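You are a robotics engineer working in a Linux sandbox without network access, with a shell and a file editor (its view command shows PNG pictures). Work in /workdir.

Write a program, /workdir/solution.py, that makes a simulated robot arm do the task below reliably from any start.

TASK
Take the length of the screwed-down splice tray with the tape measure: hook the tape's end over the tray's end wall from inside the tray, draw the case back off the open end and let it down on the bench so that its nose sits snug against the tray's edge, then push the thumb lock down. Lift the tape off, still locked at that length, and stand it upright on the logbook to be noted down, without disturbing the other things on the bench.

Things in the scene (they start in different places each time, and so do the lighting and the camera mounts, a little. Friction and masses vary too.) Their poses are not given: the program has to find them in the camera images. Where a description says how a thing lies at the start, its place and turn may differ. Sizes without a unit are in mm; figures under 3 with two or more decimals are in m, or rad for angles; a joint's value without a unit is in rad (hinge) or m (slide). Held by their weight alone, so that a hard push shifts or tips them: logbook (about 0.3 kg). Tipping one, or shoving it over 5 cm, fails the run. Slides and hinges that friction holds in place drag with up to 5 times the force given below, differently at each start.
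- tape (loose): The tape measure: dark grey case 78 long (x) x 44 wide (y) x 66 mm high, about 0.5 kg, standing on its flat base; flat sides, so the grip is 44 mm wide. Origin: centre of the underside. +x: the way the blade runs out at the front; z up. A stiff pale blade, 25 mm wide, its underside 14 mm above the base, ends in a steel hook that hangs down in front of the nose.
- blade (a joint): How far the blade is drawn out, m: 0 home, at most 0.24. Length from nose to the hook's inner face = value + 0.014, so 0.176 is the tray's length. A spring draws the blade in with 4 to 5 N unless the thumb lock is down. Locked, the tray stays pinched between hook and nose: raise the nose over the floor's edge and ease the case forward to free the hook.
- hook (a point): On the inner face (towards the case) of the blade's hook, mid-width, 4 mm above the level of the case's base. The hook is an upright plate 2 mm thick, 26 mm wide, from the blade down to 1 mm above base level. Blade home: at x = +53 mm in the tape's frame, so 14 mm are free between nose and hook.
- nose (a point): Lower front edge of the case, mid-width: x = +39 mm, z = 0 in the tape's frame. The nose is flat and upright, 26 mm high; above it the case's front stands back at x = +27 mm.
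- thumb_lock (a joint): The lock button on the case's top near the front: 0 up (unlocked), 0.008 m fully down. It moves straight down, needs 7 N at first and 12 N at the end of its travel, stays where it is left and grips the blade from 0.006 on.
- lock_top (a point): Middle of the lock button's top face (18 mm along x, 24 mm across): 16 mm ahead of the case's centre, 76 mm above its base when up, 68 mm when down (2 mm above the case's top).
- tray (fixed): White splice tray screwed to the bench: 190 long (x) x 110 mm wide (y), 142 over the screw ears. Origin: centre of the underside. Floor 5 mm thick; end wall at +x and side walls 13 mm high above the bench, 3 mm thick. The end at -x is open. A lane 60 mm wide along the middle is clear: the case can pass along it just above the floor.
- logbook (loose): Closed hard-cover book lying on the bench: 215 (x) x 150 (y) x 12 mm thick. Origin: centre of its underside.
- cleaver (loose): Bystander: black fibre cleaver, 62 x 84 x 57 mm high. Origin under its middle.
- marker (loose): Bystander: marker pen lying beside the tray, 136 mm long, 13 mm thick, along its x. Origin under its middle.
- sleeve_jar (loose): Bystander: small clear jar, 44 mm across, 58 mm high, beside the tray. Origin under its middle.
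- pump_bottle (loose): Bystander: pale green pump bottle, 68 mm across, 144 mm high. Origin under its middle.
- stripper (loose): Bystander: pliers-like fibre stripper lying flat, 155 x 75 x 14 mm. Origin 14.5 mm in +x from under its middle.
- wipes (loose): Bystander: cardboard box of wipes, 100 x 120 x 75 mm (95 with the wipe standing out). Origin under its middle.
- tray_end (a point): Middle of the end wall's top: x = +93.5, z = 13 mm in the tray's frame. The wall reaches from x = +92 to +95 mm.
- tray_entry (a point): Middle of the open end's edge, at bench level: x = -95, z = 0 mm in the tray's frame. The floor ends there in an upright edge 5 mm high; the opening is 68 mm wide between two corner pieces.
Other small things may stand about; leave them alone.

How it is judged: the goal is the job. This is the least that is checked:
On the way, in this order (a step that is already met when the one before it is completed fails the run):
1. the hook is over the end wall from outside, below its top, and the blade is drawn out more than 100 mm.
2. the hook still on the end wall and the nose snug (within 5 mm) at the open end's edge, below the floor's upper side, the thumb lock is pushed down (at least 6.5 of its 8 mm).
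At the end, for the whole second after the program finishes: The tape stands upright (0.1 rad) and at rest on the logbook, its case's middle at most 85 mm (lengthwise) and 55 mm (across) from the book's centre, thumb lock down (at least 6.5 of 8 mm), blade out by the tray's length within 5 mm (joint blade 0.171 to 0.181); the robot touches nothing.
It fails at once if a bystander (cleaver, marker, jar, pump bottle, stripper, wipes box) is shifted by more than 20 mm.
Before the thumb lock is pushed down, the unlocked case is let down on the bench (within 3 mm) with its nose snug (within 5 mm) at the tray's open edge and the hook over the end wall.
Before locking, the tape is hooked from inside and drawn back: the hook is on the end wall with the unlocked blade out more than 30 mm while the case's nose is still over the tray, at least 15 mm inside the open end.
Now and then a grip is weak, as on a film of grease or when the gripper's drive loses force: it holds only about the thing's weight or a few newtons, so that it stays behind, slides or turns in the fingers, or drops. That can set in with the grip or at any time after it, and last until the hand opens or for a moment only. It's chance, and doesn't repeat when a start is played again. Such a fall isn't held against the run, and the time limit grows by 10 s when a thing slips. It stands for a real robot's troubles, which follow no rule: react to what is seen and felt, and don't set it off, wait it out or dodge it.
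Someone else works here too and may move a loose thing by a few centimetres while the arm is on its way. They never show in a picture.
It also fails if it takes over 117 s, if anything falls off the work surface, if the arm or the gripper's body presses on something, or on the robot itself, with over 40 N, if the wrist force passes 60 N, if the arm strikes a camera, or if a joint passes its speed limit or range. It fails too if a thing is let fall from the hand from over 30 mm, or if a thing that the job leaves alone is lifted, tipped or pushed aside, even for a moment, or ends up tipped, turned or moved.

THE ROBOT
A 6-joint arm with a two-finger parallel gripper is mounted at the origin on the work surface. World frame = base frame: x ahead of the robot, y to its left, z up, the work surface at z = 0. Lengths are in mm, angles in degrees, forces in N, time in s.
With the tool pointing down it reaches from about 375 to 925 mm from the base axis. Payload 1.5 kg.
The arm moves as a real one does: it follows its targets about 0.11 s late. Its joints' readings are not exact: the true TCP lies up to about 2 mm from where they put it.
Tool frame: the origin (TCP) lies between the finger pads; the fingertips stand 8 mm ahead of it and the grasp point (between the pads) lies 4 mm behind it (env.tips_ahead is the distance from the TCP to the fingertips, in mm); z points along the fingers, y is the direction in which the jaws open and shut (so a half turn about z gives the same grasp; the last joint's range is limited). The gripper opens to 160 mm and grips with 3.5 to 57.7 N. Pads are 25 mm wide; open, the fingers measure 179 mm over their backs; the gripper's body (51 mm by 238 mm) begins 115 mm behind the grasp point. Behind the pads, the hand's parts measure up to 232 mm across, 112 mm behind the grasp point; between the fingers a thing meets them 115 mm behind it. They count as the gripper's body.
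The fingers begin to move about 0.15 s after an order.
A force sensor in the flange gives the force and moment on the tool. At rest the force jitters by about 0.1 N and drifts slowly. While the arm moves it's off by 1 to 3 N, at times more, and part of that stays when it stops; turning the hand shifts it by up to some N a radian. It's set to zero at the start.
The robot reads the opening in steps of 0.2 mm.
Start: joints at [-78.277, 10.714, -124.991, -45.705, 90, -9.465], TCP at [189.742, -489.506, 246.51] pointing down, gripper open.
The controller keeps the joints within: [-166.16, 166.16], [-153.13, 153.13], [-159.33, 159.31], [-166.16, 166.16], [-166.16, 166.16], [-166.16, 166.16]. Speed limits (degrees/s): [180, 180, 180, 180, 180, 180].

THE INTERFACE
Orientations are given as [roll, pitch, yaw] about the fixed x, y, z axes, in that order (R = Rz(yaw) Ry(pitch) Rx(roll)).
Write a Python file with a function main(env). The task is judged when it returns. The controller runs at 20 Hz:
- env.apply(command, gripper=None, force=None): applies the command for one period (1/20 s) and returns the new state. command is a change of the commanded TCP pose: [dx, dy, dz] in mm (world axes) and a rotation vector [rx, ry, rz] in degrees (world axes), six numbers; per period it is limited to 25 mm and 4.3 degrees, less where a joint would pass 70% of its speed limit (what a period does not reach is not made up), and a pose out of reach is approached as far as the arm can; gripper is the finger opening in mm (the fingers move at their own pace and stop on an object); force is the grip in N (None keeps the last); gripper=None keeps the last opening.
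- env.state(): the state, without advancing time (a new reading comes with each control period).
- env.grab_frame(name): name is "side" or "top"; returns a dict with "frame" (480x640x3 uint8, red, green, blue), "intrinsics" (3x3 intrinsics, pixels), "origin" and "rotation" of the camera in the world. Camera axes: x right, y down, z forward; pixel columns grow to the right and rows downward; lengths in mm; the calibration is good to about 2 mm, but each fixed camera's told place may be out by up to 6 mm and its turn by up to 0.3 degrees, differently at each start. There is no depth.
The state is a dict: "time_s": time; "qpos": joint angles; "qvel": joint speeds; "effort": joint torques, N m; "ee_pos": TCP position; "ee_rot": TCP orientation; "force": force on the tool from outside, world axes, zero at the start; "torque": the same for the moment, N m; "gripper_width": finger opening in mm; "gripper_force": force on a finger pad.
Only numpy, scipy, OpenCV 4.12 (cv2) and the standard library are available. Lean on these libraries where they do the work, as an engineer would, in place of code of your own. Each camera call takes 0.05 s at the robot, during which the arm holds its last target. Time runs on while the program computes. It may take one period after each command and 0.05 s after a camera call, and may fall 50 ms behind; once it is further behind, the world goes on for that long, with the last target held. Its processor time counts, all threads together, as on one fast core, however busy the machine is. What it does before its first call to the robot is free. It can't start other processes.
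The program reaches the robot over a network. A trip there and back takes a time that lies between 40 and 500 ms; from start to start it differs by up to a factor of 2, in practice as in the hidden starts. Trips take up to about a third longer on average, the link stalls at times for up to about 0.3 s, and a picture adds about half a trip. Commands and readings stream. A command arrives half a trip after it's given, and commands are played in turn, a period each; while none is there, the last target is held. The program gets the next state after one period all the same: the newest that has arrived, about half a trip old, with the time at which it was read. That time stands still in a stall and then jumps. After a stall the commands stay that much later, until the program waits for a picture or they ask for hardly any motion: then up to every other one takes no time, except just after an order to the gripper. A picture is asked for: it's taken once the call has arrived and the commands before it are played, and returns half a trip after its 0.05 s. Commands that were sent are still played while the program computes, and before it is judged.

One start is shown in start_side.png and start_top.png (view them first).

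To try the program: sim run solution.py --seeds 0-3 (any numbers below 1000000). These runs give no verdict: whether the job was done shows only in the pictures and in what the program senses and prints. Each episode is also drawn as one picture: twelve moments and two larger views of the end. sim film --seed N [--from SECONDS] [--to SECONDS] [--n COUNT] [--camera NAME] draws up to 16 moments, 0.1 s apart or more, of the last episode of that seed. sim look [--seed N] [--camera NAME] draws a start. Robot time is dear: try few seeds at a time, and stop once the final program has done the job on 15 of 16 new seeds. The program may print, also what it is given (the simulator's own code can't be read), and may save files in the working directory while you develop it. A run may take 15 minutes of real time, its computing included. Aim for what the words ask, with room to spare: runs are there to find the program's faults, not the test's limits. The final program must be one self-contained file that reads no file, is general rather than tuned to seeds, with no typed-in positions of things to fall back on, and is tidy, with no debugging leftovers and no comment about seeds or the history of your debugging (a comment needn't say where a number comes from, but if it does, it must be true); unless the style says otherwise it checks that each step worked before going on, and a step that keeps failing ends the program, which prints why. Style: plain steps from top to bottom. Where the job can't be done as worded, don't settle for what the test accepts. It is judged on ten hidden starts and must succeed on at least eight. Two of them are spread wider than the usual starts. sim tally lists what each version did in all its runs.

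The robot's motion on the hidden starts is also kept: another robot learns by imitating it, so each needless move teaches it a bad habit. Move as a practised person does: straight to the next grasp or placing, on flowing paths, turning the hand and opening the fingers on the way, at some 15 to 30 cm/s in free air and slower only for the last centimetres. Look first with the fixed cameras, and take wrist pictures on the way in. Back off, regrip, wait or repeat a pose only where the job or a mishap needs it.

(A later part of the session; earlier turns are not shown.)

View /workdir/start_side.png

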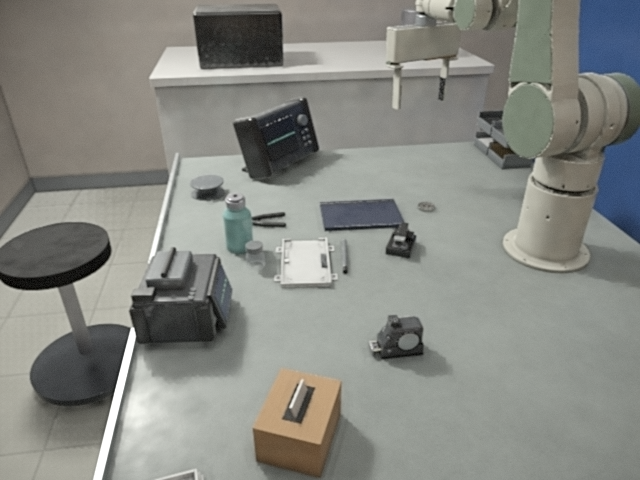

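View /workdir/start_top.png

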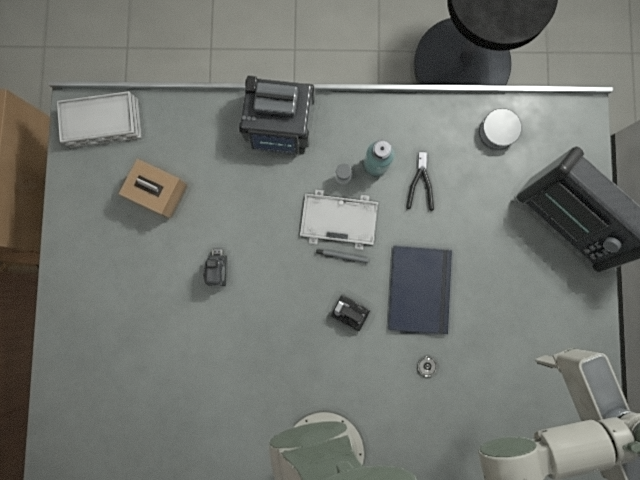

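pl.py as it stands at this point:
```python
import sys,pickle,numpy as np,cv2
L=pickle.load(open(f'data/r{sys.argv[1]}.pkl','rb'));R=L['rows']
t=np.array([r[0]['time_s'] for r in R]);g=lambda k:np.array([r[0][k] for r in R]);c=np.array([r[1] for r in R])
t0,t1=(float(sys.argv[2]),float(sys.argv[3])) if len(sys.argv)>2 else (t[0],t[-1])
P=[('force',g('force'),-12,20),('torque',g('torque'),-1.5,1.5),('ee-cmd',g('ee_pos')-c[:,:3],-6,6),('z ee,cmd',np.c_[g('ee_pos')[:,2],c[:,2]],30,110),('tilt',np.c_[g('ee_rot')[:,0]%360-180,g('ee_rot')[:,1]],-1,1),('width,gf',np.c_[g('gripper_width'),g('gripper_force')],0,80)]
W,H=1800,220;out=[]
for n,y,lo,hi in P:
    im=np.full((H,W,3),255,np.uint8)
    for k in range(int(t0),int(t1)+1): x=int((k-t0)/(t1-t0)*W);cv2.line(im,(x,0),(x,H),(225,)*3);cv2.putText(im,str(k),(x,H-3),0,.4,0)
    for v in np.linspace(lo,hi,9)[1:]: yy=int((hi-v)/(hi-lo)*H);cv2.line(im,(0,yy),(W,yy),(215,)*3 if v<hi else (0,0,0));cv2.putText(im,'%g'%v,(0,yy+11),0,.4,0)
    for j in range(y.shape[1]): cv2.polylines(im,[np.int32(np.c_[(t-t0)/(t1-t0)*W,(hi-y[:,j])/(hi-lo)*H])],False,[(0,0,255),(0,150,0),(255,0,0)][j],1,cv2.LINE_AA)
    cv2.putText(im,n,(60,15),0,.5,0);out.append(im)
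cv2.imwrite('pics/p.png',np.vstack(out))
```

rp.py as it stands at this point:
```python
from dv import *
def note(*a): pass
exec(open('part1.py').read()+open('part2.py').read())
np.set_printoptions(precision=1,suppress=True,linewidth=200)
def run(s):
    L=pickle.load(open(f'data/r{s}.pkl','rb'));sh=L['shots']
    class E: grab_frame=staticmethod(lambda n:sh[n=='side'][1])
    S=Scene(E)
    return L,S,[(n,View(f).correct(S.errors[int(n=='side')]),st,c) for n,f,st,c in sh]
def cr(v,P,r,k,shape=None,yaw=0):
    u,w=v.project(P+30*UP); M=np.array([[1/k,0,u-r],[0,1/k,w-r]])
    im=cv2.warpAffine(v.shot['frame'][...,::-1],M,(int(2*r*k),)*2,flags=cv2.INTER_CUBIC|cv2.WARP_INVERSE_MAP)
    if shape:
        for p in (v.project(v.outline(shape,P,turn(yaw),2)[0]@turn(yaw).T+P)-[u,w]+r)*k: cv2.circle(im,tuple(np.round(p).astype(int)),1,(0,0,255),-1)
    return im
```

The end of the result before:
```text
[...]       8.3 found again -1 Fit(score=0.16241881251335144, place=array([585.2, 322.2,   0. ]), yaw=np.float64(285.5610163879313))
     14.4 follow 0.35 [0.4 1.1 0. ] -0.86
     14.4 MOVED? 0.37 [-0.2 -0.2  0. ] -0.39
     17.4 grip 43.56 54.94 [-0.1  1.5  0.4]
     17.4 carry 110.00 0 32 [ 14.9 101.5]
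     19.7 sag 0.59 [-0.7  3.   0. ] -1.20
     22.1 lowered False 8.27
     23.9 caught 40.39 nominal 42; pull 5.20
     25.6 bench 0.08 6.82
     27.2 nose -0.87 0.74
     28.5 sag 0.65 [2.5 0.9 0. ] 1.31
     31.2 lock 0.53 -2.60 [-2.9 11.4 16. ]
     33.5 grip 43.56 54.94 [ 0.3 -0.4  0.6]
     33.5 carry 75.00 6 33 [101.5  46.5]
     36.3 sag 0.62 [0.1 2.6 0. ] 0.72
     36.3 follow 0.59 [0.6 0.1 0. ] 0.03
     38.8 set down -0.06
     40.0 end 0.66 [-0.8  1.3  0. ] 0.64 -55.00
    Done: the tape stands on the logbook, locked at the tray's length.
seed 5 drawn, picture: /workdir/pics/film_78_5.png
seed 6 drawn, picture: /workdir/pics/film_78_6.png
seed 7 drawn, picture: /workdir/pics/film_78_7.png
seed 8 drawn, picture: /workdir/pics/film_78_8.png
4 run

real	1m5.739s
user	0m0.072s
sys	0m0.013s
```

```bash
cd /workdir; python3 pl.py 6 20 26; cp pics/p.png pics/p6.png; python3 pl.py 7
```

View /workdir/pics/p.png

View /workdir/pics/p6.png

View /workdir/pics/film_78_7.png

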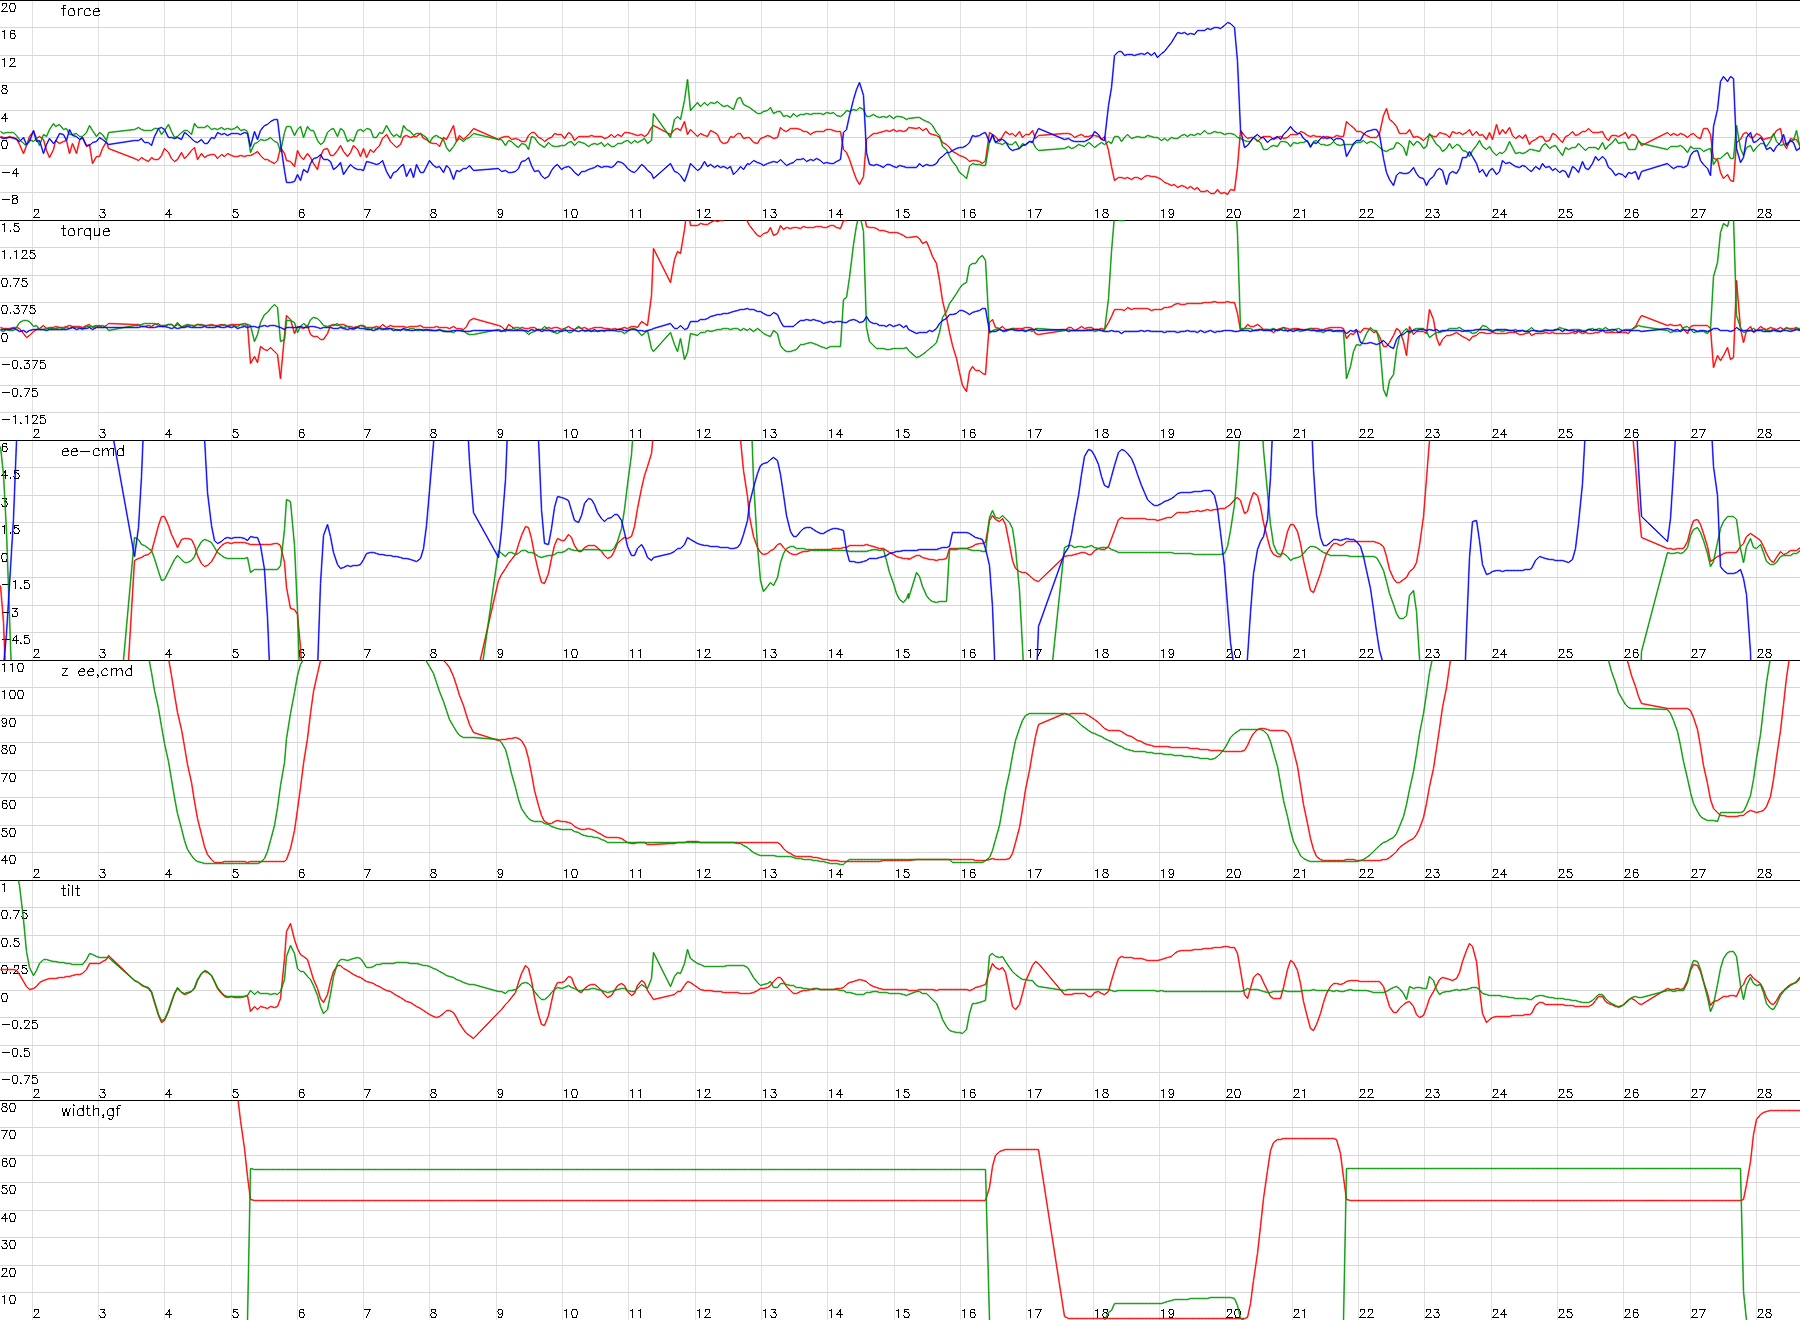

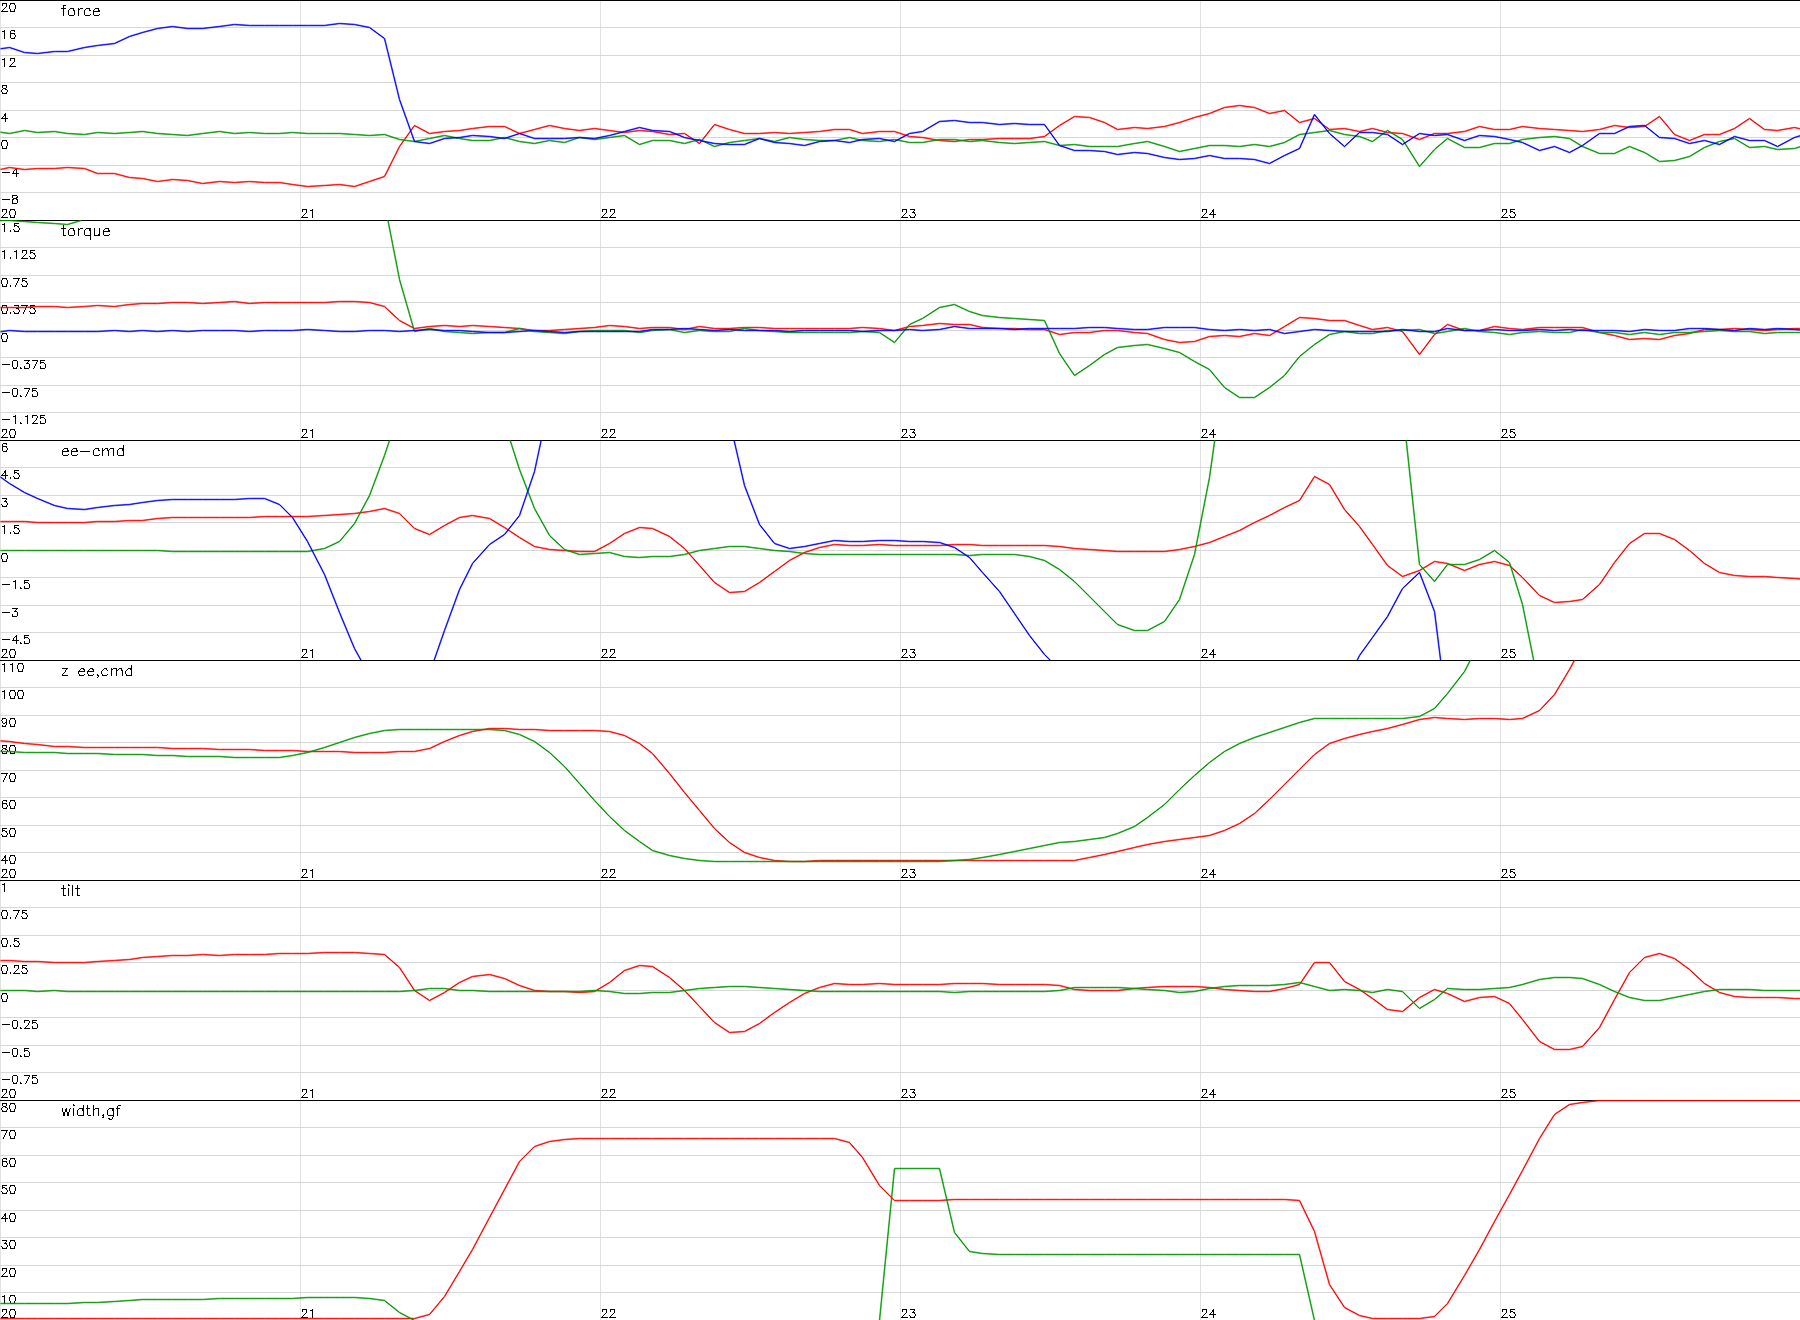

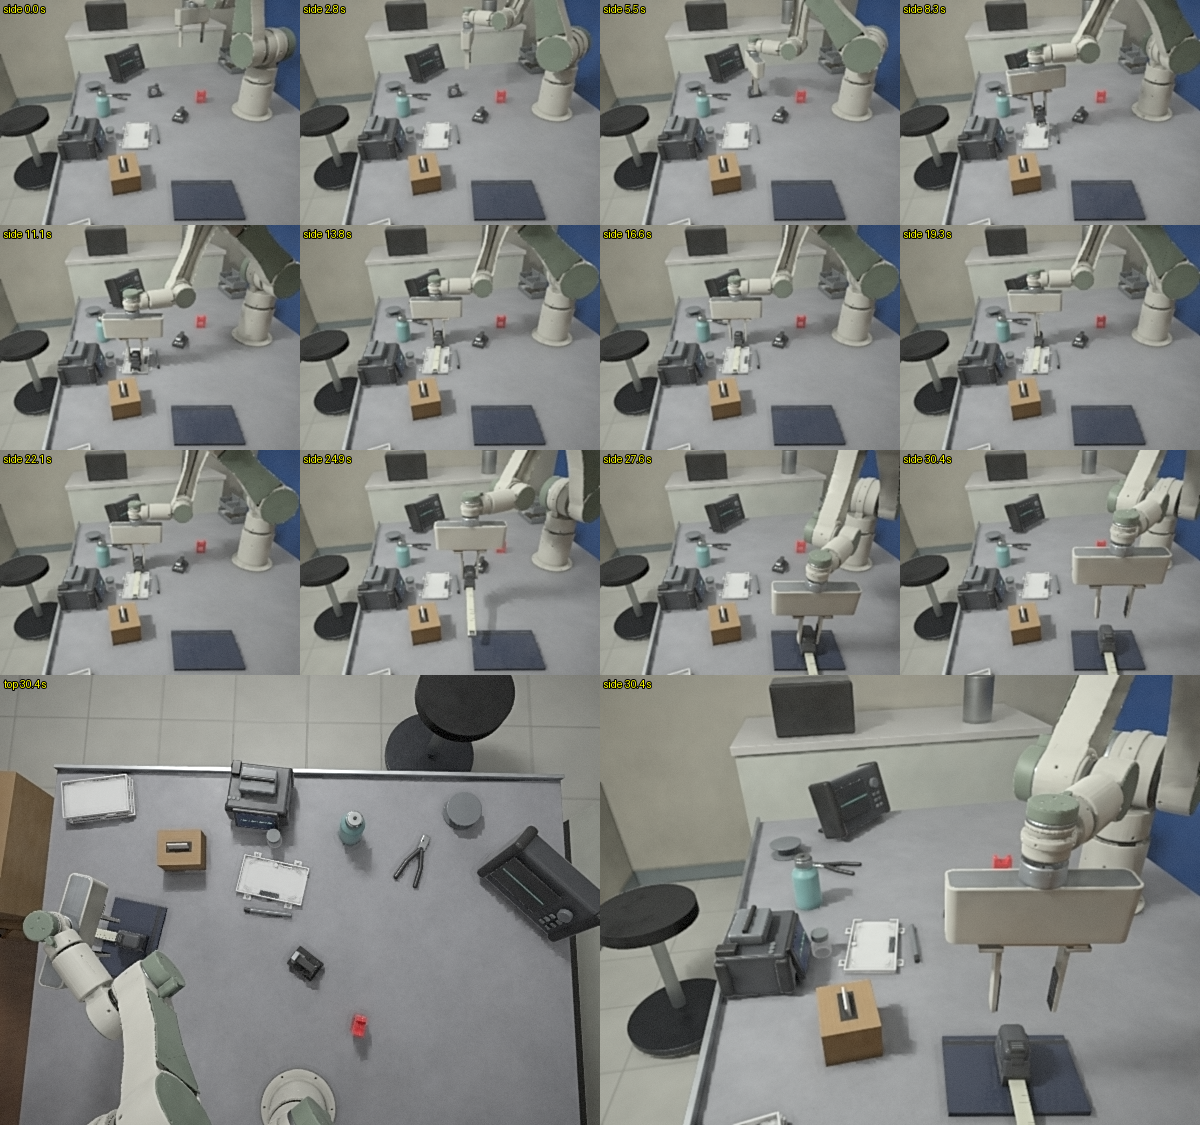

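```bash
cd /workdir; python3 - <<'E'
from rp import *
L=pickle.load(open('data/r3.pkl','rb'))
for r in L['rows']:
    s=r[0]
    if 6.9<s['time_s']<8.3: print('%.2f'%s['time_s'],s['ee_pos'],s['force'],'%.1f %.1f'%(s['gripper_width'],s['gripper_force']))
ims=[]
for sd in (7,6):
  L,S,V=run(sd)
  full=Shape(LOCKED_TAPE.solids[:4],[(BLADE.solids[0][0],1,UP)])
  n,v,st,c=V[-2];ims.append(cr(v,c[:3]-36.6*UP,80,3,full,S.tray.yaw))
  n,v,st,c=V[-1];ims.append(cr(v,S.on_surface(c[:3]),80,3,full,S.tray.yaw))
cv2.imwrite('pics/a.png',grid(ims,4))
L=pickle.load(open('data/r7.pkl','rb'))
with np.printoptions(precision=2):
 for r in L['rows']:
    s=r[0]
    if 22.1<s['time_s']<23.2 or 27.1<s['time_s']<27.9: print('%.2f'%s['time_s'],s['ee_pos'],r[1][:3],s['force'],s['torque'],'%.1f %.1f'%(s['gripper_width'],s['gripper_force']))
for sd,tm in ((2,3.4),(3,3.2),(8,4.9)):
    L,S,V=run(sd);r=min(L['rows'],key=lambda r:abs(r[0]['time_s']-tm));print('MOVE at',r[0]['ee_pos']-S.tape.place)
E
```

View /workdir/pics/a.png

```text
6.93 [ 487.3 -298.7   36.7] [-0.  -1.2 -0. ] 82.0 0.0
6.99 [ 487.2 -298.7   36.5] [ 0.1 -1.7 -0.4] 70.7 0.0
7.04 [ 487.2 -298.6   36.4] [-0.3 -1.9 -0.2] 60.8 0.0
7.09 [ 487.1 -298.5   36.3] [-5.9  4.3 11.9] 50.7 5.9
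7.14 [ 486.5 -297.4   35.8] [-10.6   7.8  17.1] 43.8 54.7
7.19 [ 486.7 -297.7   35.8] [-5.6  3.3  7.6] 43.8 54.6
7.24 [ 486.7 -297.7   35.9] [-2.8  2.   2.7] 43.8 54.6
7.29 [ 486.7 -297.7   35.9] [-3.6  1.3  3.1] 43.8 54.6
7.32 [ 486.8 -297.8   35.9] [-2.6  0.5  1.5] 43.6 41.2
7.32 [ 486.8 -297.8   35.9] [-2.6  0.5  1.5] 43.6 41.2
7.44 [ 486.9 -297.9   35.8] [-1.5  0.1  0.4] 44.0 19.6
7.48 [ 486.9 -297.9   35.8] [-1.7  0.   0.6] 44.0 19.5
7.54 [ 486.9 -297.9   35.8] [-1.4 -0.1  0.5] 44.0 19.5
7.58 [ 486.9 -297.9   35.8] [-1.3 -0.1  0.5] 44.0 19.5
7.64 [ 486.9 -297.9   35.8] [-1.6 -0.1  0.3] 44.0 19.5
7.69 [ 486.9 -297.9   35.8] [-1.2 -0.3 -0.3] 44.0 19.5
7.74 [ 486.7 -297.9   36. ] [ 0.7 -2.2 -3.2] 44.0 19.5
7.78 [ 486.4 -298.1   37. ] [ 0.1 -2.8 -3.6] 44.0 19.5
7.84 [ 486.5 -298.1   40.1] [-0.1 -2.7 -3.7] 44.0 19.5
7.89 [ 486.6 -298.    44.5] [ 0.1 -2.7 -2.9] 44.0 19.5
7.94 [ 486.7 -297.9   50.5] [ 0.4 -3.9 -3.2] 44.0 19.5
7.99 [ 487.3 -296.4   57.9] [ 0.1 -5.6 -2.7] 43.8 19.5
8.03 [ 488.1 -293.4   64.2] [ 1.5 -6.5 -2. ] 43.8 19.5
8.09 [ 488.6 -286.1   72.8] [ 1.7 -5.   1.3] 42.4 18.4
8.14 [ 489.  -278.1   80.4] [ 0.6 -8.  -3.2] 30.1 53.0
8.19 [ 487.5 -266.7   85.7] [-1.9 -6.7 -8.3] 22.6 54.8
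8.24 [ 486.8 -253.4   90.9] [-1.6 -0.9 -7.6] 22.2 54.6
8.28 [ 487.2 -244.    96.3] [-0.5  0.  -5.8] 22.0 54.7
22.12 [592.05 -40.55  37.18] [591.61 -40.19  38.28] [ 0.28 -0.83  0.86] [ 0.02 -0.04 -0.18] 43.6 55.0
22.18 [592.06 -40.55  37.18] [591.61 -40.19  39.28] [-0.05 -0.65  0.99] [ 0.01  0.03 -0.17] 43.6 55.0
22.23 [592.05 -40.55  37.18] [591.61 -40.19  40.45] [-0.02 -0.67  1.15] [-0.03 -0.01 -0.18] 43.6 55.0
22.27 [592.06 -40.54  37.18] [591.63 -40.11  41.63] [ 0.03 -1.04  1.14] [-0.02 -0.01 -0.19] 43.6 55.0
22.32 [592.04 -40.54  37.18] [591.67 -39.87  42.68] [ 0.65 -1.48  0.47] [-0.08 -0.18 -0.19] 43.6 55.0
22.38 [591.97 -40.52  37.29] [591.76 -39.39  43.53] [ 3.16 -1.82 -3.08] [-0.22 -0.82 -0.15] 43.6 55.0
22.43 [591.54 -40.38  37.54] [591.9  -38.67  44.17] [ 4.17 -1.99 -5.08] [-0.23 -0.91 -0.18] 43.6 55.0
22.48 [591.04 -40.14  38.12] [592.08 -37.78  44.79] [ 2.61 -1.79 -6.12] [-0.17 -0.69 -0.22] 43.6 55.0
22.52 [590.67 -39.87  39.09] [592.25 -36.88  45.62] [ 2.12 -1.53 -7.01] [-0.08 -0.6  -0.25] 43.6 55.0
22.57 [590.61 -39.62  40.4 ] [592.39 -36.14  47.06] [ 1.54 -0.74 -5.56] [ 0.02 -0.28 -0.13] 43.6 55.0
22.62 [590.71 -39.37  41.77] [592.49 -35.64  49.42] [ 0.64 -0.82 -5.1 ] [-0.01 -0.09 -0.08] 43.6 55.0
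22.68 [590.93 -39.13  42.88] [592.54 -35.38  52.94] [ 0.56 -1.42 -5.16] [-0.15 -0.02 -0.06] 43.6 55.0
22.73 [591.07 -38.85  43.76] [592.56 -35.29  57.54] [ 0.55 -2.69 -5.19] [-0.35  0.03 -0.02] 43.6 55.0
22.77 [591.3  -37.47  44.47] [592.47 -35.01  63.09] [ 1.09 -0.38 -5.07] [ 0.05 -0.05 -0.02] 43.6 55.0
22.82 [591.16 -36.31  45.22] [592.19 -34.09  69.33] [ 0.01 -1.11 -4.42] [-0.06  0.01 -0.  ] 43.6 55.0
22.88 [590.94 -35.5   46.46] [591.6  -32.16  76.09] [ 0.07 -0.64 -5.29] [-0.03  0.01 -0.01] 43.6 55.0
22.93 [590.94 -35.04  48.82] [590.67 -29.12  83.15] [-0.01 -0.71 -5.83] [-0.02  0.01  0.  ] 43.6 55.0
22.98 [591.24 -34.85  52.6 ] [589.4  -24.97  90.42] [-0.45 -1.56 -5.99] [-0.02  0.02  0.01] 43.6 55.0
23.02 [591.75 -34.87  57.74] [587.87 -19.99  97.84] [ 0.07 -1.24 -7.04] [-0.05 -0.02 -0.  ] 43.6 55.0
23.07 [592.2  -34.07  63.89] [586.2  -14.54 105.35] [ 0.41  0.65 -6.06] [ 0.28 -0.1   0.  ] 43.6 55.0
23.12 [592.11 -33.1   70.62] [584.5   -8.99 112.87] [ 0.16 -0.31 -5.73] [ 0.14 -0.06 -0.01] 43.6 55.0
23.18 [591.67 -31.74  77.81] [582.8   -3.44 120.39] [ 0.14 -0.99 -4.81] [-0.1  -0.03  0.  ] 43.6 55.0
27.11 [435.91 482.4   84.63] [434.25 481.2   55.  ] [-0.04 -1.53 -1.85] [ 0.07 -0.01 -0.02] 43.6 55.0
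27.16 [435.66 482.17  78.6 ] [434.25 481.2   53.18] [-0.08 -1.6  -3.3 ] [ 0.07 -0.01 -0.01] 43.6 55.0
27.21 [435.17 481.72  71.73] [434.25 481.2   52.2 ] [ 1.25 -2.08 -3.87] [ 0.07 -0.02 -0.  ] 43.6 55.0
27.26 [434.44 481.02  64.92] [434.25 481.2   51.72] [ 1.32 -1.68 -4.46] [ 0.06 -0.05 -0.02] 43.6 55.0
27.31 [433.6  480.3   59.26] [434.25 481.2   51.52] [ 0.37 -1.58 -5.56] [ 0.02  0.   -0.01] 43.6 55.0
27.36 [433.74 480.6   56.05] [434.25 481.2   51.47] [-3.   -3.89  1.63] [-0.52  0.73  0.02] 43.6 55.0
27.41 [433.92 481.59  54.41] [434.25 481.2   51.41] [-3.24 -3.09  4.12] [-0.35  0.92  0.02] 43.6 55.0
27.46 [433.96 482.36  53.52] [434.25 481.2   54.41] [-5.02 -3.02  8.21] [-0.42  1.33 -0.01] 43.6 55.0
27.51 [434.06 482.75  53.3 ] [434.25 481.2   54.41] [-5.92 -2.64  8.83] [-0.35  1.45 -0.01] 43.6 55.0
27.56 [434.12 483.02  53.13] [434.25 481.2   54.41] [-5.42 -2.17  8.17] [-0.23  1.41 -0.01] 43.6 55.0
27.61 [434.12 483.04  53.11] [434.25 481.2   54.41] [-6.22 -3.12  8.87] [-0.4   1.57 -0.01] 43.6 55.0
27.66 [434.12 483.04  53.12] [434.25 481.2   54.41] [-6.37 -3.12  8.57] [-0.38  1.54 -0.01] 43.6 55.0
27.71 [434.14 482.87  53.17] [434.25 481.2   54.41] [-0.68  1.71 -1.64] [0.67 0.19 0.03] 43.6 55.0
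27.76 [434.42 481.26  53.34] [434.25 481.2   54.41] [-0.35 -1.61 -3.66] [ 0.01  0.03 -0.01] 43.6 55.0
27.81 [434.62 480.52  53.5 ] [434.25 481.2   55.04] [ 0.52 -2.59 -2.95] [-0.17 -0.04 -0.  ] 44.0 10.4
27.86 [435.01 481.4   54.51] [434.25 481.2   56.94] [ 0.7  -1.45 -0.02] [-0.01 -0.02 -0.01] 49.3 0.0
MOVE at [-109.1  -31.6  167.8]
MOVE at [-189.  -101.8  197.4]
MOVE at [ -64.8 -122.8  143. ]
```

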